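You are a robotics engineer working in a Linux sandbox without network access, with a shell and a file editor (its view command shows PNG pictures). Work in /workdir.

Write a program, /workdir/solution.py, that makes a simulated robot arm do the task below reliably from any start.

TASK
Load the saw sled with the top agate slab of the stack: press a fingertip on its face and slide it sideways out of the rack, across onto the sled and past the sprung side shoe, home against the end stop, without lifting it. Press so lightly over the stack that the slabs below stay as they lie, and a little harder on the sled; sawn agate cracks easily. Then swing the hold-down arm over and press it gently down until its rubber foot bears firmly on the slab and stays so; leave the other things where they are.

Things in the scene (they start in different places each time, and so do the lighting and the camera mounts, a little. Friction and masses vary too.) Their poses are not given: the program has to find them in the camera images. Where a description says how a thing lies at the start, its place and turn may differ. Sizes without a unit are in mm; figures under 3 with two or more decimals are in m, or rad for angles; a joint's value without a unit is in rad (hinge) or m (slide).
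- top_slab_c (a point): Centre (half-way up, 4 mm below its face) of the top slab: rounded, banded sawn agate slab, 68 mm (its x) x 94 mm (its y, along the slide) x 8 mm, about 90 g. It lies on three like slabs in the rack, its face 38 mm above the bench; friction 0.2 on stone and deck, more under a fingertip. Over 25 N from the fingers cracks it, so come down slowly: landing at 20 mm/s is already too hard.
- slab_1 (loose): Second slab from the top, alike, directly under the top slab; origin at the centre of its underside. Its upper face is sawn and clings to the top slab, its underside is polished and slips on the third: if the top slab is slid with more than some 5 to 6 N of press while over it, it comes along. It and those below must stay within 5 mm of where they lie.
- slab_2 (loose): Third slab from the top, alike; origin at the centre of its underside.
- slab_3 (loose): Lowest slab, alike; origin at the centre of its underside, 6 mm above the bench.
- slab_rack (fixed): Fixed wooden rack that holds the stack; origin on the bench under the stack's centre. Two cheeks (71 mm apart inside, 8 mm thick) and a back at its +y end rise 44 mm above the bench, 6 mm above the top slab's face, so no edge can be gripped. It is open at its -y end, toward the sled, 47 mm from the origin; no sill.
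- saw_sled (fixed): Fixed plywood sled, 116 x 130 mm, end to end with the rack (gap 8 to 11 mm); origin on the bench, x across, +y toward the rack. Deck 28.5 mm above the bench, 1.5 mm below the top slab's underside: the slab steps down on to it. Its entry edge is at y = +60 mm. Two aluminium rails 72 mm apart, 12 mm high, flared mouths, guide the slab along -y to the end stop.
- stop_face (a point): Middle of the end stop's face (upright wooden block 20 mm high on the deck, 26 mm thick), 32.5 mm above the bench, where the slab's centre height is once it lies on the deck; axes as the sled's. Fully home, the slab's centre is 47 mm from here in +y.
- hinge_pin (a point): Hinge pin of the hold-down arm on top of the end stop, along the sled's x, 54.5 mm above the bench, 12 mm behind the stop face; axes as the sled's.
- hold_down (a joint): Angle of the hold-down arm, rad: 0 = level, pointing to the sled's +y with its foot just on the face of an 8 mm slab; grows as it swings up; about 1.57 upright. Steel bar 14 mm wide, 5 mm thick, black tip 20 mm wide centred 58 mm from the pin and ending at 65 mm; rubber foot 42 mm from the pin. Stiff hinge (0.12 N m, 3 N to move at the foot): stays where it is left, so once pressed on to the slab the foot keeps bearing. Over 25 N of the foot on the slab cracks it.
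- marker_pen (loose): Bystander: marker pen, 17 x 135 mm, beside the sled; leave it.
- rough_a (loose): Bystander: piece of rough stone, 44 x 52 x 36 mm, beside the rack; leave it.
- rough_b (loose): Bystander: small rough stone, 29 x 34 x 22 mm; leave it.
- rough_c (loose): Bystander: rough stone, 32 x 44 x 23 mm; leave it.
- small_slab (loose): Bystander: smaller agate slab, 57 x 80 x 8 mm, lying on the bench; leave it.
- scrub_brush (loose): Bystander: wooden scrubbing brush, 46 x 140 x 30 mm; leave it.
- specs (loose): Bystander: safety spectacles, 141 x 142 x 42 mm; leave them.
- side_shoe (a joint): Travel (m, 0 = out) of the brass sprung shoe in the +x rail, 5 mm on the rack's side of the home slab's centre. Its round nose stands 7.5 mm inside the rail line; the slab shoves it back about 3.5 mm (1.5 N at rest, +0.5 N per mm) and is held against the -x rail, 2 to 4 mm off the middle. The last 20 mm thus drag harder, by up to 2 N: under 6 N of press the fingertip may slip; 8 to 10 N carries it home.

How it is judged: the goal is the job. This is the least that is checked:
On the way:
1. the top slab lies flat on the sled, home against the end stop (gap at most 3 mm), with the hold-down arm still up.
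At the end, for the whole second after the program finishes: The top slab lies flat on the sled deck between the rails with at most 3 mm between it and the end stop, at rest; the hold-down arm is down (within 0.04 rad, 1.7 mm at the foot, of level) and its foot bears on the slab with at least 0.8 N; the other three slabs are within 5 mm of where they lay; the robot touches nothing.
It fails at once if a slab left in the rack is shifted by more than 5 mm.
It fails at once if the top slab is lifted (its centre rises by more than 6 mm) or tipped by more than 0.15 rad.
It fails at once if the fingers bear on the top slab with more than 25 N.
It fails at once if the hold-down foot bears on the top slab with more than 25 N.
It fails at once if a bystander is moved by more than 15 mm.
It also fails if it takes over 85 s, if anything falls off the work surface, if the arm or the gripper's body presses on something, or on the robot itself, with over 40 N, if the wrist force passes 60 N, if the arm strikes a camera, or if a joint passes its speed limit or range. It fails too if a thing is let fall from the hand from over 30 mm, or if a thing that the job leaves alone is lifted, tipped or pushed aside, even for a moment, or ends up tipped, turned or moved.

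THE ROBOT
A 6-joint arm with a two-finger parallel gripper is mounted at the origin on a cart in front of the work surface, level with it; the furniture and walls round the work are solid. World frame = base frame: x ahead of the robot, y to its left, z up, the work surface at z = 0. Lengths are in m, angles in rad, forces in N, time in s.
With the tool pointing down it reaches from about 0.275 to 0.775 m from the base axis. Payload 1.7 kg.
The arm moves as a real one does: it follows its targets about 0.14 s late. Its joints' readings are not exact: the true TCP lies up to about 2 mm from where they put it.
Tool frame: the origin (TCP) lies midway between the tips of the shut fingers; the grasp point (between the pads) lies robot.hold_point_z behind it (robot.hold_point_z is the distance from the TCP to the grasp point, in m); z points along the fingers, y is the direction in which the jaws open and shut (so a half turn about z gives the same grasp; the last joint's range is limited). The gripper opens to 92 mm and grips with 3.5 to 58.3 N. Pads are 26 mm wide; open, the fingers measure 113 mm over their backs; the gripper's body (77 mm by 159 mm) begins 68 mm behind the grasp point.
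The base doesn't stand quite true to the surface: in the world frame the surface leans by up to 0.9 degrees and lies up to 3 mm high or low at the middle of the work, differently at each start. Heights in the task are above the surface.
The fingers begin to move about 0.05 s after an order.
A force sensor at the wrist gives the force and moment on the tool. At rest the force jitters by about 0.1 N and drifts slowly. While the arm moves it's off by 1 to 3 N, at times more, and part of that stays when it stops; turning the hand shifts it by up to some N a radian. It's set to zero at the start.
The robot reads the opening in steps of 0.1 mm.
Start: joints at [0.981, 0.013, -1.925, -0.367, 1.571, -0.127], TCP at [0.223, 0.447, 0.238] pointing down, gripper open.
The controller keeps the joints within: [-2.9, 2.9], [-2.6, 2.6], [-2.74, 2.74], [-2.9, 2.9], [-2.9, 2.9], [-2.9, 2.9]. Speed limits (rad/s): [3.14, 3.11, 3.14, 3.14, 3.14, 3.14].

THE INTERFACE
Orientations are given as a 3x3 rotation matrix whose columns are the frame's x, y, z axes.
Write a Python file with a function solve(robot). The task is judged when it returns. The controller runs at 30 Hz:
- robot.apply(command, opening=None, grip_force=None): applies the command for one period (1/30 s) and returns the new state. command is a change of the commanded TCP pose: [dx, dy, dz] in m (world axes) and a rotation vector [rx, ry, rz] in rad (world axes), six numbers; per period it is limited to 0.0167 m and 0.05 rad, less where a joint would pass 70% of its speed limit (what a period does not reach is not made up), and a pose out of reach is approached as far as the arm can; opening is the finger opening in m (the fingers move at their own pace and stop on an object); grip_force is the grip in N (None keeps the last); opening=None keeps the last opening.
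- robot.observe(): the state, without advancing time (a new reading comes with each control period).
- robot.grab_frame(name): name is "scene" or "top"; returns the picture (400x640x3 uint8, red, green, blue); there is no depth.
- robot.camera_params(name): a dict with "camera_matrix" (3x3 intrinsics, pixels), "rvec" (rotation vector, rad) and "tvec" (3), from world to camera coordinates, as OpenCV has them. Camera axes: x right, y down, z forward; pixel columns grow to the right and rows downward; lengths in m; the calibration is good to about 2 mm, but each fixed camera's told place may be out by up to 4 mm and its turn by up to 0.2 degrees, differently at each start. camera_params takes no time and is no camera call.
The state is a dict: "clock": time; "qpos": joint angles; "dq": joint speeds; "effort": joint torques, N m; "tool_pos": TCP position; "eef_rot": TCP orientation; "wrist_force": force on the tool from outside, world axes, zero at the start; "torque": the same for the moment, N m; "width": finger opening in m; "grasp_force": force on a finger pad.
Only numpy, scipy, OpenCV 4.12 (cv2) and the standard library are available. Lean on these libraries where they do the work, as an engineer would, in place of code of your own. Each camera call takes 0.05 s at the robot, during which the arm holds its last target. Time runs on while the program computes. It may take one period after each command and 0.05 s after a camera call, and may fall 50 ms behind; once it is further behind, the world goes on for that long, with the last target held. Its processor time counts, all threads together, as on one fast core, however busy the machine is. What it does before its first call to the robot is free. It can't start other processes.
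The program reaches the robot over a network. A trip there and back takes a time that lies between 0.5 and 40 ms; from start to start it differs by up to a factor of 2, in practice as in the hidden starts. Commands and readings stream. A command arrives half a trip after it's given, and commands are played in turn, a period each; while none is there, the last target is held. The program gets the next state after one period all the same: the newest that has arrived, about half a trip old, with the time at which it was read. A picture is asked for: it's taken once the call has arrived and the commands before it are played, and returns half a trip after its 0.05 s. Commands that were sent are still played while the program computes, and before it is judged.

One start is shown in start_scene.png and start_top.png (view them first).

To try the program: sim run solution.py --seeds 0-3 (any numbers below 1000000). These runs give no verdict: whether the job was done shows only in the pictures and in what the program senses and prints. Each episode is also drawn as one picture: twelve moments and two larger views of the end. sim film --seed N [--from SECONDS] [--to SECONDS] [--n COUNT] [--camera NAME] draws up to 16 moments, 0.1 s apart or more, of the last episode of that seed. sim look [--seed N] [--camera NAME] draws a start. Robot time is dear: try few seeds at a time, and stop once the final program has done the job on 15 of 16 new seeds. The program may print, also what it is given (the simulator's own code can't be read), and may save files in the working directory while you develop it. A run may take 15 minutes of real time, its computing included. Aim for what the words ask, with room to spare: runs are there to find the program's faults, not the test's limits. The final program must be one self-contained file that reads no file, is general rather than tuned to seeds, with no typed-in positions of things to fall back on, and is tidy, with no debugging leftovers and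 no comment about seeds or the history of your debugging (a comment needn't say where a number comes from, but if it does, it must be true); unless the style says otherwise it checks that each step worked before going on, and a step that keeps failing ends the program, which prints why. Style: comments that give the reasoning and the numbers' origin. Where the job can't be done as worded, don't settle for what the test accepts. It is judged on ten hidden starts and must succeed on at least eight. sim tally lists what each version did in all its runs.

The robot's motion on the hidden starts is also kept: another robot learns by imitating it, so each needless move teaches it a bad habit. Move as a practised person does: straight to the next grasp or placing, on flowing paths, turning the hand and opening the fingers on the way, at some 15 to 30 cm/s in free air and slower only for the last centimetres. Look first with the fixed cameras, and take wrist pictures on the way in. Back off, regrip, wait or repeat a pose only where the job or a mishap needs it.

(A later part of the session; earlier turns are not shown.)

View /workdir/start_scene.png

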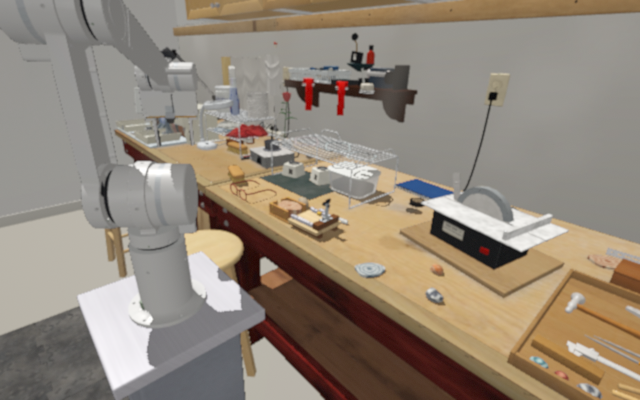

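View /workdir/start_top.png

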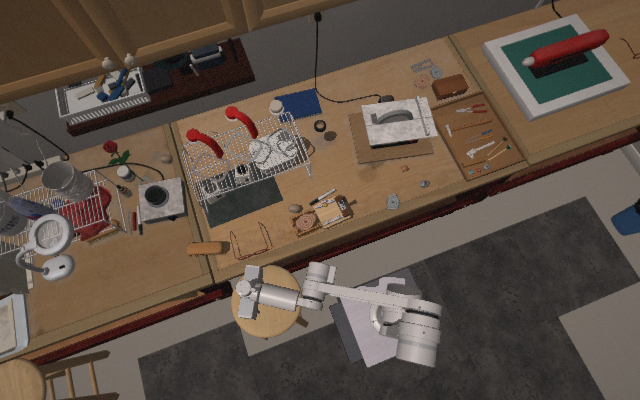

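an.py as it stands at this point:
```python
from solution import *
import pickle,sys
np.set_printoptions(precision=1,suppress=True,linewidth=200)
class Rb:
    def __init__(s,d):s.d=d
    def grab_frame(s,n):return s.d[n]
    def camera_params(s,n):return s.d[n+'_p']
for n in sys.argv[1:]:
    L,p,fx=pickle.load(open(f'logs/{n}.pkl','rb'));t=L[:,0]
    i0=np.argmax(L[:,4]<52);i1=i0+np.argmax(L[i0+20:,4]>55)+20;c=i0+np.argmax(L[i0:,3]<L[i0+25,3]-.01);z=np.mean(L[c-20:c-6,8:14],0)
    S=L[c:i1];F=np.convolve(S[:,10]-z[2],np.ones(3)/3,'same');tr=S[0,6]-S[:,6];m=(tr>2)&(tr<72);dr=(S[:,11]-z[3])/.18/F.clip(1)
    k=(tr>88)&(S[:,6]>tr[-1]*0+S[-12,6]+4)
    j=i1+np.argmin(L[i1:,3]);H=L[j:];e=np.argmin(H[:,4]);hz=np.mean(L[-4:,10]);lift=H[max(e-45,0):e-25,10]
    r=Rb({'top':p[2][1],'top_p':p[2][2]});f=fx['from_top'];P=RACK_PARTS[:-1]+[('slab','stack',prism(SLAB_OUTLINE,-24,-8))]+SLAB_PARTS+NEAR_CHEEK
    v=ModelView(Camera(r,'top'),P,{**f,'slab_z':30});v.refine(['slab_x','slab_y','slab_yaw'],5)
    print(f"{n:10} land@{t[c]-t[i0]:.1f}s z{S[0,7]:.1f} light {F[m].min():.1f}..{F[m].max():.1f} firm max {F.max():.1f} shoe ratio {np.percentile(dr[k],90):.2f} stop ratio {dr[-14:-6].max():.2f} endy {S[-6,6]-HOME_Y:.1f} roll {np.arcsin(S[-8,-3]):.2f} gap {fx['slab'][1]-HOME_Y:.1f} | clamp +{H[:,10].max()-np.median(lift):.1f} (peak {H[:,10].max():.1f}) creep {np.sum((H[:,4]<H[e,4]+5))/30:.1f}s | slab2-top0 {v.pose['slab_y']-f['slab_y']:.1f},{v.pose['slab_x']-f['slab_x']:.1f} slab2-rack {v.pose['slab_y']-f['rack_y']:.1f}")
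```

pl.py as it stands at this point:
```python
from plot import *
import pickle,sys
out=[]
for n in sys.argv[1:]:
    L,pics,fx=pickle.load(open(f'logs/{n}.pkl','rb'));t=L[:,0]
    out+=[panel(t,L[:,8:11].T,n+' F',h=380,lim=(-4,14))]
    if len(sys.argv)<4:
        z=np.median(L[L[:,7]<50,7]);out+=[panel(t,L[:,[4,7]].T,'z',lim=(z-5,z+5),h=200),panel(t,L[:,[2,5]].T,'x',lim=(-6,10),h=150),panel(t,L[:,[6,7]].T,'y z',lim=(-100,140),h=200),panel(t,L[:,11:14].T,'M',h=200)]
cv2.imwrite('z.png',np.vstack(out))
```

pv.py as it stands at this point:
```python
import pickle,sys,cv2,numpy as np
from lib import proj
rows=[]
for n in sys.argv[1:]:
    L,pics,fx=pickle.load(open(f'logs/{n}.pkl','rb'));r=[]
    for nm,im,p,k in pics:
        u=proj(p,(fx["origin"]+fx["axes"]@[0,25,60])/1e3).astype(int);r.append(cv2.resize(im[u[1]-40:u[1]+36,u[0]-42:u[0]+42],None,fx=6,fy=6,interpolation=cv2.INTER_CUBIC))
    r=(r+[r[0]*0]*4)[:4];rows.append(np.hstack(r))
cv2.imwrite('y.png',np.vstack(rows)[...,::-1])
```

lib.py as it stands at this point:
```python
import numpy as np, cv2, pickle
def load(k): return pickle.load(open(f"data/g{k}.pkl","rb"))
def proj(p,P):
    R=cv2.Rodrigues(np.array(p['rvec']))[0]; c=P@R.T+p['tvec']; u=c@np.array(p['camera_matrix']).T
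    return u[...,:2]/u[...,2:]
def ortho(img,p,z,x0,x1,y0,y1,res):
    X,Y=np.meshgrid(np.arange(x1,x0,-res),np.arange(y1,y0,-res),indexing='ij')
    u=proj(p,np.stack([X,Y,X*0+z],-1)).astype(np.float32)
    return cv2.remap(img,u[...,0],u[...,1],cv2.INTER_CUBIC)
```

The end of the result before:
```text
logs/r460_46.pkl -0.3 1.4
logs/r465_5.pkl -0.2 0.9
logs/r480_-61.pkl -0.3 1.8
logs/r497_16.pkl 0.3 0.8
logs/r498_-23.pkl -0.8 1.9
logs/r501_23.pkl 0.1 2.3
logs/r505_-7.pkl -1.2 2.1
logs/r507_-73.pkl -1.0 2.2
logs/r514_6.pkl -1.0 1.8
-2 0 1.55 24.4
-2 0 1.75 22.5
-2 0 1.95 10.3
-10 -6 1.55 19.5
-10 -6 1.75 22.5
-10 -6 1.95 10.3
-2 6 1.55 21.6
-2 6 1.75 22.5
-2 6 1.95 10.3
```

```bash
cd /workdir; sim run solution.py --seeds 100-107
```

```text
seed 100: ran (22.51 s, 0.54 s of it while the program computed)
  peaks (forces smoothed over 0.04 s; joint_speed as a share of its limit): {'wrist_N': 11.48, 'joint_speed': 0.57}
  printed:
    Slab -0.9 mm from the end stop; the next slab 3.4 mm from the stack's place.
    Hold-down pressed with 7.4 N more than its hinge takes, -1.9 mm from level.
    The slab is home and clamped.
seed 101: ran (21.32 s, 0.56 s of it while the program computed)
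  peaks (forces smoothed over 0.04 s; joint_speed as a share of its limit): {'wrist_N': 12.12, 'joint_speed': 0.54}
  printed:
    Slab -1.3 mm from the end stop; the next slab 0.2 mm from the stack's place.
    Hold-down pressed with 5.2 N more than its hinge takes, -0.1 mm from level.
    The slab is home and clamped.
seed 102: ran (20.92 s, 0.56 s of it while the program computed)
  peaks (forces smoothed over 0.04 s; joint_speed as a share of its limit): {'wrist_N': 11.57, 'joint_speed': 0.45}
  printed:
    Slab -0.5 mm from the end stop; the next slab 0.6 mm from the stack's place.
    Hold-down pressed with 5.8 N more than its hinge takes, -0.0 mm from level.
    The slab is home and clamped.
seed 103: ran (20.27 s, 0.61 s of it while the program computed)
  peaks (forces smoothed over 0.04 s; joint_speed as a share of its limit): {'wrist_N': 10.84, 'joint_speed': 0.42}
  printed:
    Slab -0.9 mm from the end stop; the next slab 0.9 mm from the stack's place.
    Hold-down pressed with 5.1 N more than its hinge takes, +0.1 mm from level.
    The slab is home and clamped.
seed 104: ran (20.91 s, 0.39 s of it while the program computed)
  peaks (forces smoothed over 0.04 s; joint_speed as a share of its limit): {'wrist_N': 11.04, 'joint_speed': 0.51}
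  printed:
    Slab -1.8 mm from the end stop; the next slab 0.1 mm from the stack's place.
    Hold-down pressed with 5.1 N more than its hinge takes, -0.3 mm from level.
    The slab is home and clamped.
seed 105: ran (20.23 s, 0.57 s of it while the program computed)
  peaks (forces smoothed over 0.04 s; joint_speed as a share of its limit): {'wrist_N': 11.73, 'joint_speed': 0.4}
  printed:
    Slab -0.3 mm from the end stop; the next slab 1.7 mm from the stack's place.
    Hold-down pressed with 4.9 N more than its hinge takes, -0.1 mm from level.
    The slab is home and clamped.
seed 106: ran (21.57 s, 0.57 s of it while the program computed)
  peaks (forces smoothed over 0.04 s; joint_speed as a share of its limit): {'wrist_N': 11.56, 'joint_speed': 0.42}
  printed:
    Slab -0.9 mm from the end stop; the next slab 1.1 mm from the stack's place.
    Hold-down pressed with 5.4 N more than its hinge takes, -0.0 mm from level.
    The slab is home and clamped.
seed 107: ran (21.14 s, 0.63 s of it while the program computed)
  peaks (forces smoothed over 0.04 s; joint_speed as a share of its limit): {'wrist_N': 11.45, 'joint_speed': 0.46}
  printed:
    Slab -1.4 mm from the end stop; the next slab 2.6 mm from the stack's place.
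    Hold-down pressed with 5.8 N more than its hinge takes, -0.2 mm from level.
    The slab is home and clamped.
seed 100 drawn, picture: /workdir/pics/film_30_100.png
seed 101 drawn, picture: /workdir/pics/film_30_101.png
seed 102 drawn, picture: /workdir/pics/film_30_102.png
seed 103 drawn, picture: /workdir/pics/film_30_103.png
seed 104 drawn, picture: /workdir/pics/film_30_104.png
seed 105 drawn, picture: /workdir/pics/film_30_105.png
seed 106 drawn, picture: /workdir/pics/film_30_106.png
seed 107 drawn, picture: /workdir/pics/film_30_107.png
8 run
```

```bash
cd /workdir; cat solution.py devtail.py > dev.py; sim run dev.py --seeds 100 | tee o1; sim run dev.py --seeds 107 | tee o2; N=$(cat o1 o2| grep -o ' r[0-9]*_[-0-9]*'); python3 an.py $N; python3 pl.py $N; python3 pv.py $N
```

View /workdir/z.png

View /workdir/y.png

View /workdir/pics/film_30_100.png

```text
seed 100: ran (22.39 s, 0.56 s of it while the program computed)
  peaks (forces smoothed over 0.04 s; joint_speed as a share of its limit): {'wrist_N': 11.66, 'joint_speed': 0.57}
  printed:
    Slab -0.7 mm from the end stop; the next slab 3.6 mm from the stack's place.
    Hold-down pressed with 7.4 N more than its hinge takes, -1.9 mm from level.
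    The slab is home and clamped.
    r476_20 [475.9  19.6   0.9] yaw -0.264 slab [  2.  118.6] [-1.2  3.3] arm 1.8 1.8
seed 100 drawn, picture: /workdir/pics/film_31_100.png
1 run
seed 107: ran (21.14 s, 0.6 s of it while the program computed)
  peaks (forces smoothed over 0.04 s; joint_speed as a share of its limit): {'wrist_N': 11.43, 'joint_speed': 0.46}
  printed:
    Slab -1.4 mm from the end stop; the next slab 2.6 mm from the stack's place.
    Hold-down pressed with 5.4 N more than its hinge takes, -0.2 mm from level.
    The slab is home and clamped.
    r481_6 [480.9   5.8   0.3] yaw 0.159 slab [  2.1 118.8] [-1.4  2.6] arm 1.7 1.7
seed 107 drawn, picture: /workdir/pics/film_32_107.png
1 run
r476_20    land@2.5s z41.8 light 1.2..4.0 firm max 10.6 shoe ratio 0.49 stop ratio 0.55 endy -9.4 roll 0.38 gap -0.7 | clamp +7.5 (peak 9.8) creep 2.7s | slab2-top0 -4.6,0.1 slab2-rack -1.0
r481_6     land@2.2s z42.8 light 1.1..3.9 firm max 10.4 shoe ratio 0.44 stop ratio 0.54 endy -9.7 roll 0.31 gap -1.4 | clamp +5.5 (peak 7.5) creep 2.0s | slab2-top0 -2.6,-0.6 slab2-rack -0.6
```

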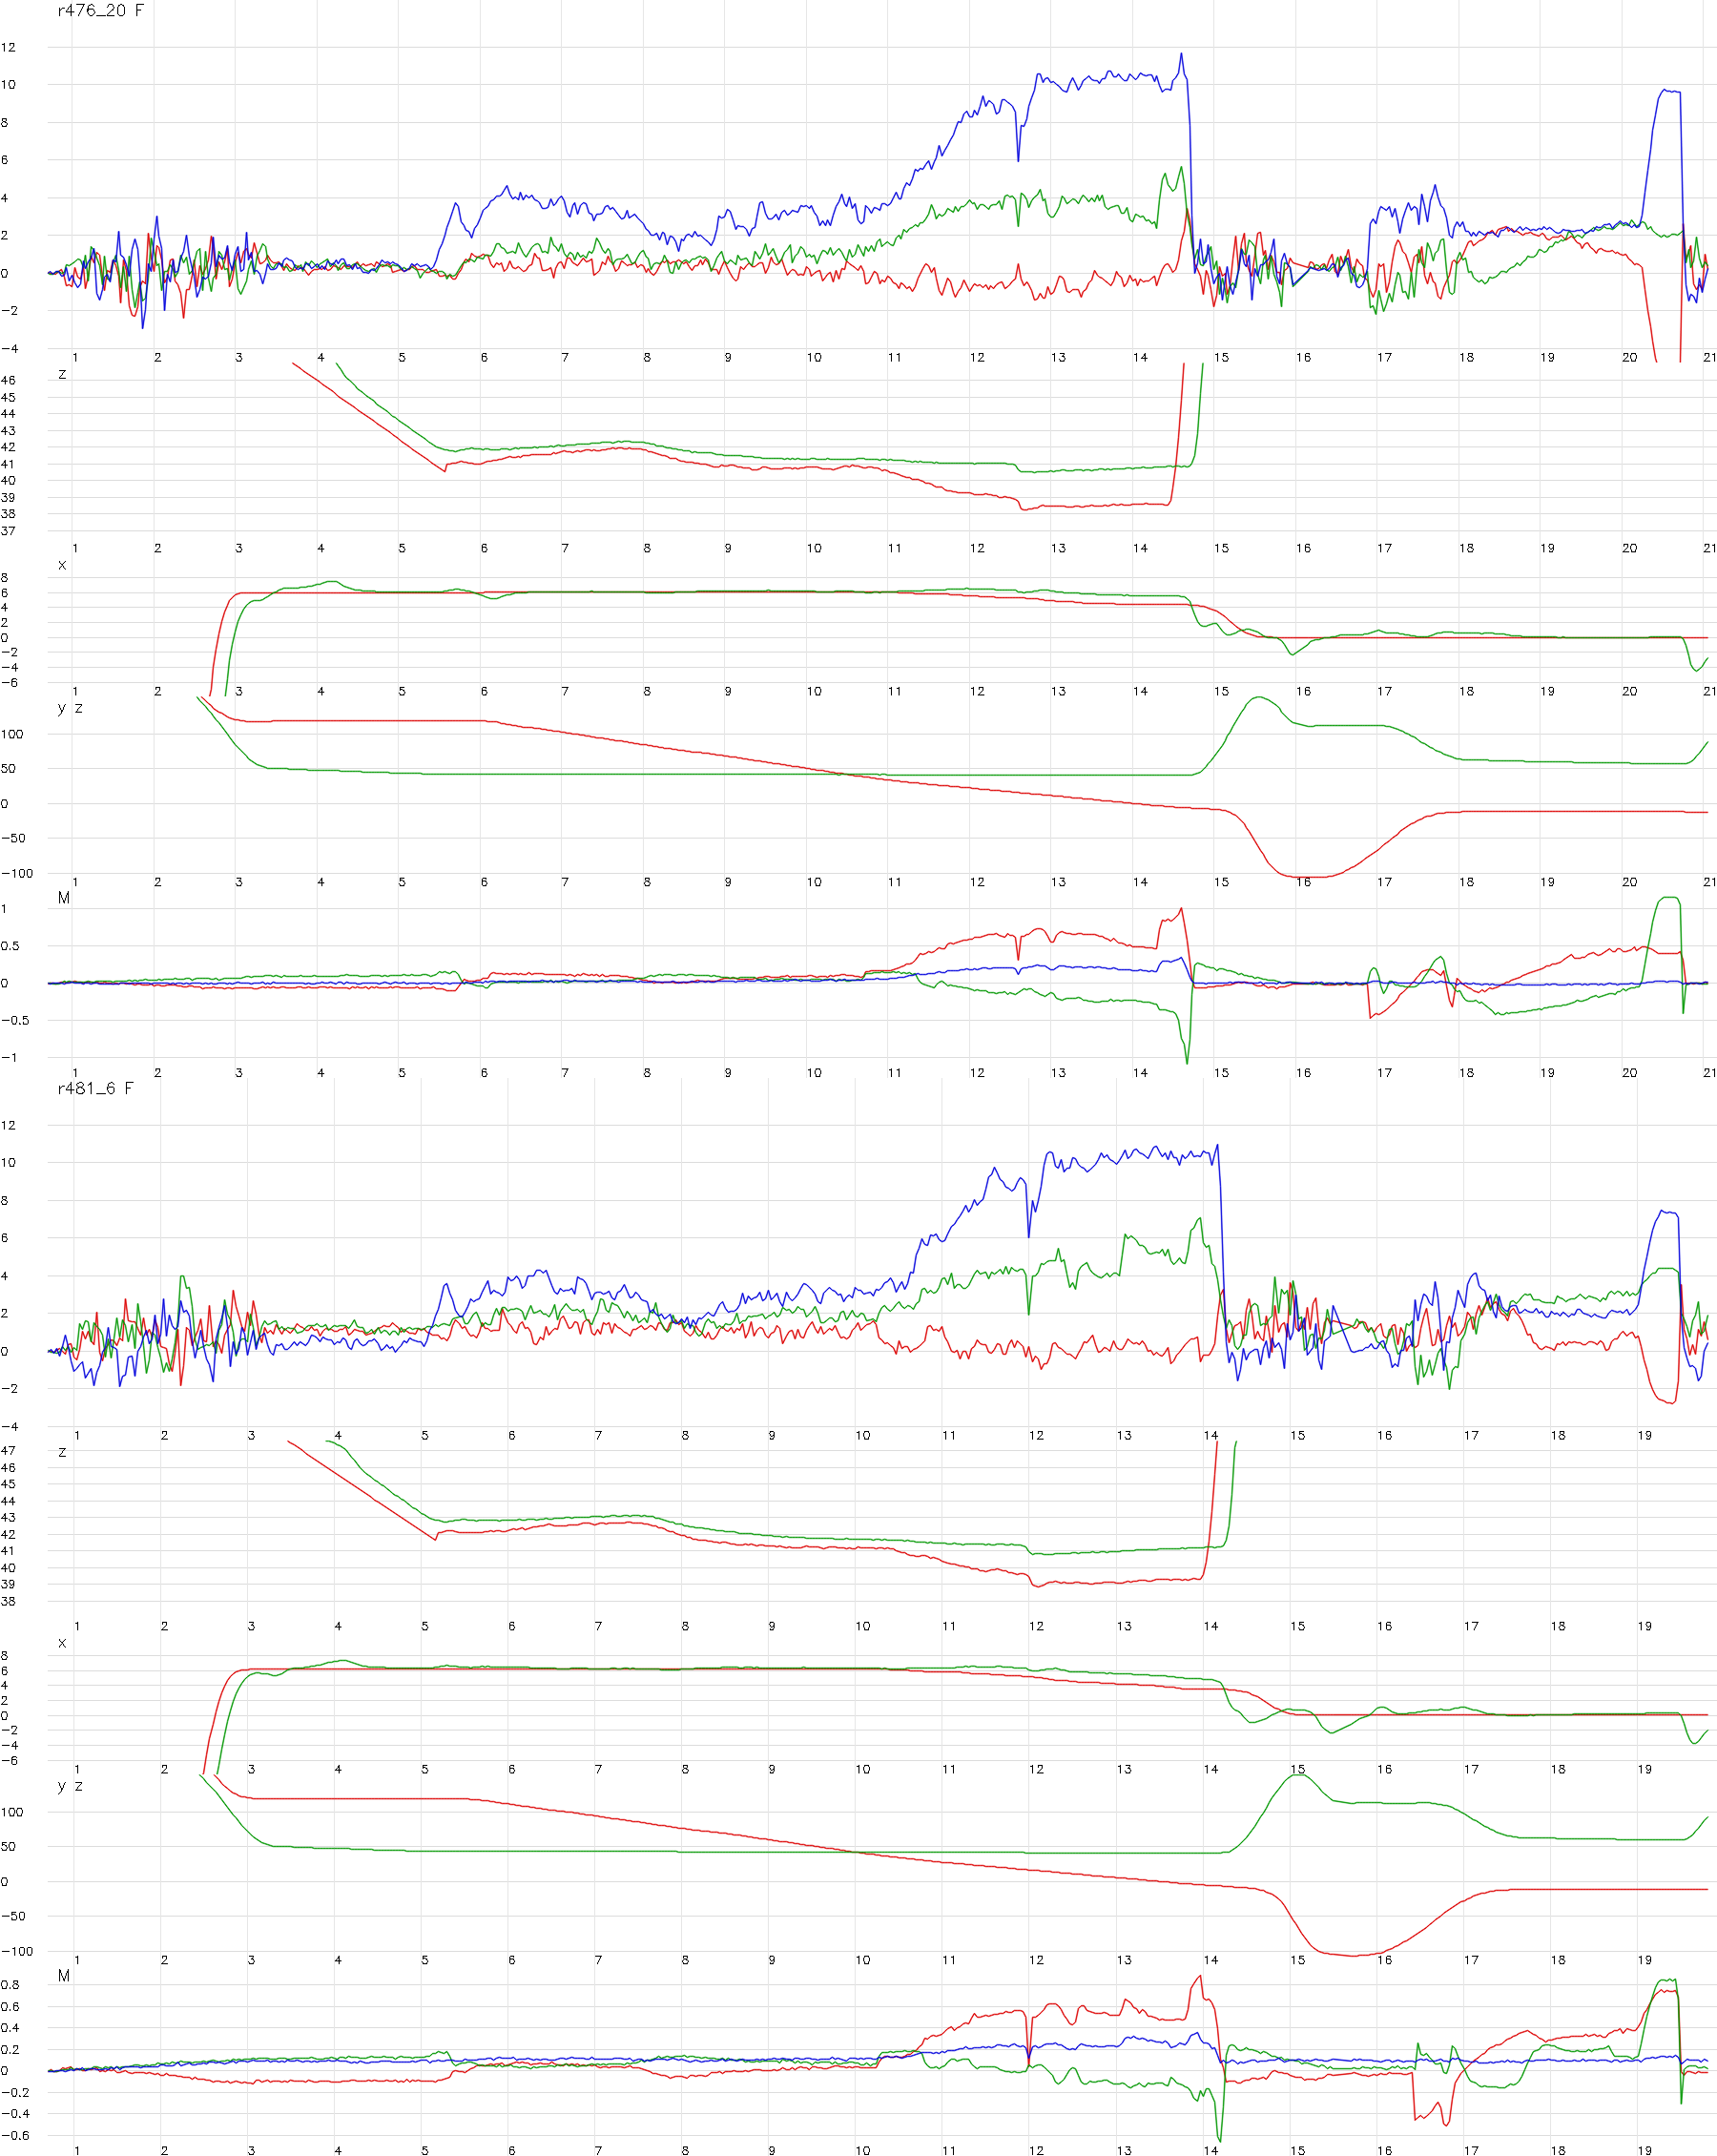

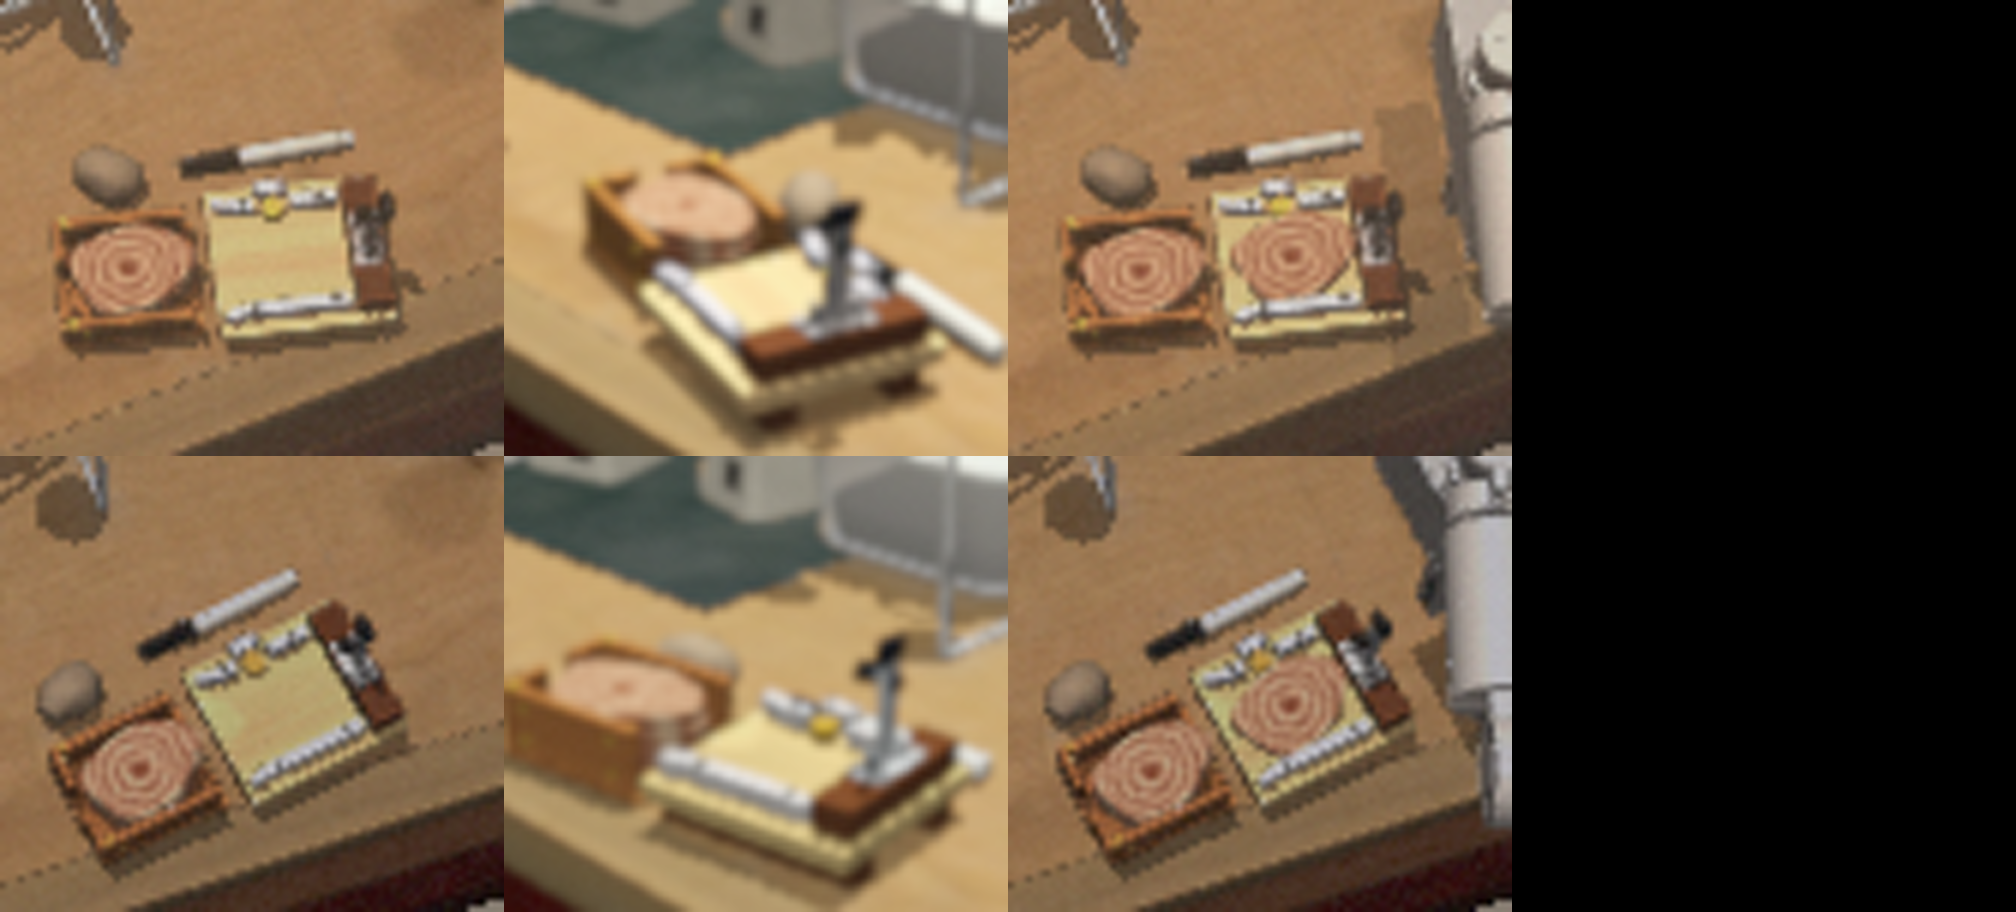

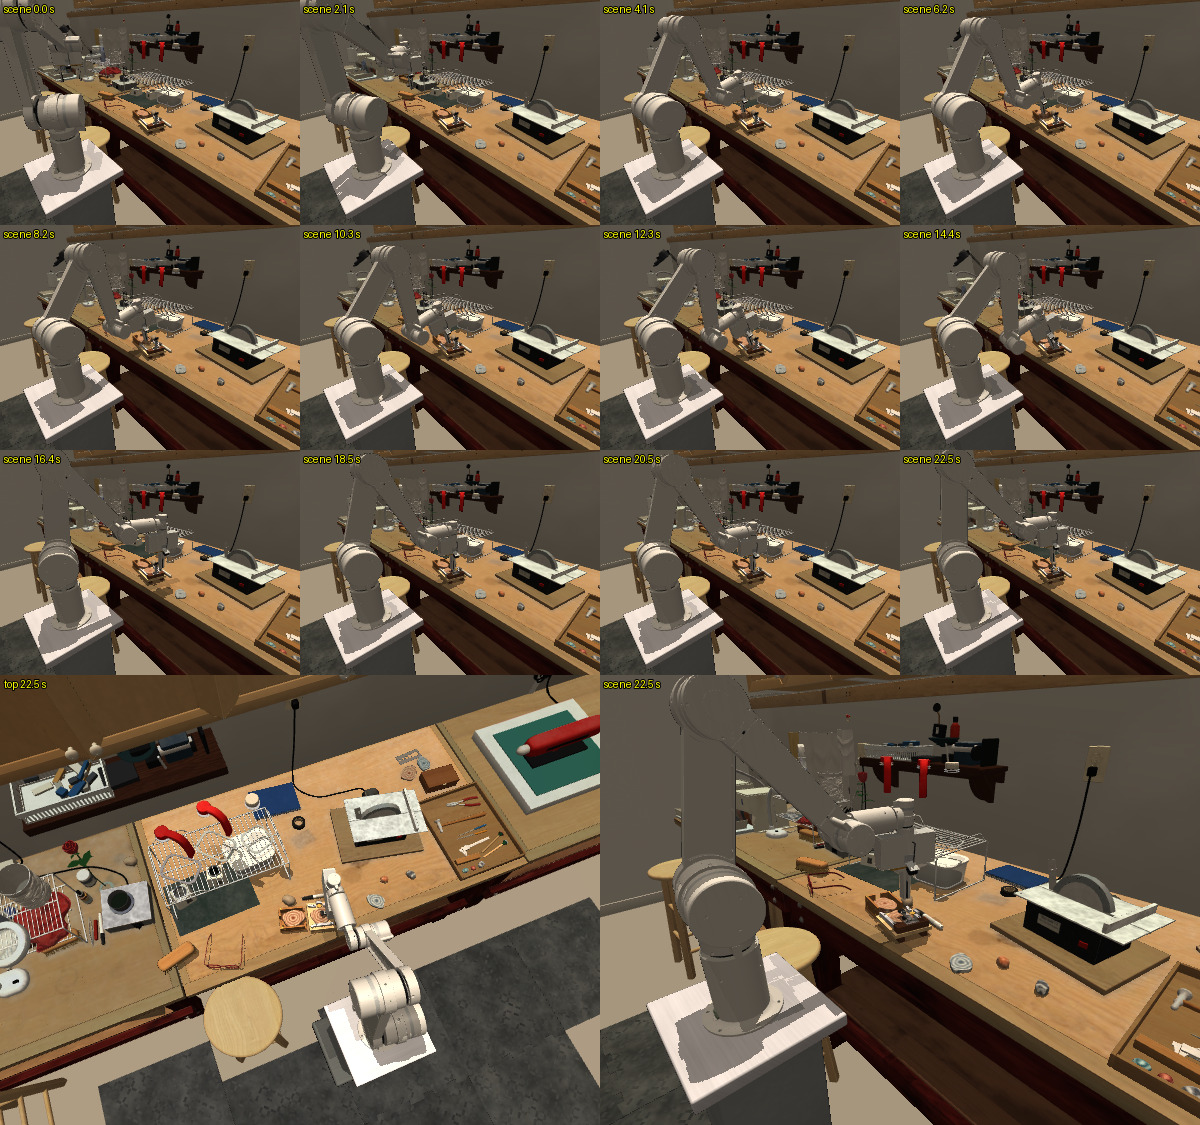

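```bash
cd /workdir; python3 - <<'E'
import pickle,glob,numpy as np,cv2
from lib import proj
np.set_printoptions(precision=2,suppress=True,linewidth=200)
ims=[]
for n in ['r481_6','r476_20','r501_23','r460_46','r514_6','r498_-23']:
    L,p,fx=pickle.load(open(f'logs/{n}.pkl','rb'))
    i0=np.argmax(L[:,4]<52);i1=i0+np.argmax(L[i0+20:,4]>55)+20;S=L[i0:i1];S=S[(S[:,6]<16)][:-4]
    r=S[:,9]-S[:,11]/.185;print(n,'Fy not at the tip:',np.array([x.mean() for x in np.array_split(r-r[:8].mean(),12)]),'y',S[[0,-1],6])
    u=proj(p[0][2],(fx['origin']+fx['axes']@[0,-55,90])/1e3).astype(int)
    ims.append(np.vstack([cv2.resize(q[1][u[1]-12:u[1]+12,u[0]-12:u[0]+12],None,fx=12,fy=12,interpolation=cv2.INTER_CUBIC) for q in(p[0],p[2])]))
cv2.imwrite('y.png',np.hstack(ims)[...,::-1])
E
```

View /workdir/y.png

```text
r481_6 Fy not at the tip: [ 0.    0.27 -0.28 -0.08 -0.33 -0.04  1.23  1.11  1.18  0.89  0.74  0.68] y [15.95 -6.04]
r476_20 Fy not at the tip: [ 0.1  -0.25 -0.49 -0.28 -0.06 -0.01 -0.   -0.01 -0.07 -0.19 -0.19 -0.5 ] y [15.92 -5.67]
r501_23 Fy not at the tip: [-0.03 -0.02 -0.08  0.16  0.34  0.24  0.18  0.12  0.21  0.44  0.34  0.37] y [15.84 -2.8 ]
r460_46 Fy not at the tip: [-0.03  0.05 -0.2  -0.2  -0.36 -0.11 -0.34  0.06  0.06 -0.07 -0.39 -0.22] y [15.67 -1.49]
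r514_6 Fy not at the tip: [ 0.01 -0.13 -0.28 -0.2  -0.3  -0.36 -0.39 -0.21  0.2  -0.24 -0.64 -0.12] y [15.89 -2.02]
r498_-23 Fy not at the tip: [-0.09  0.13 -0.31  0.21  0.09 -0.06  0.31  0.18  0.23  0.08  0.31  0.14] y [15.58 -2.85]
```

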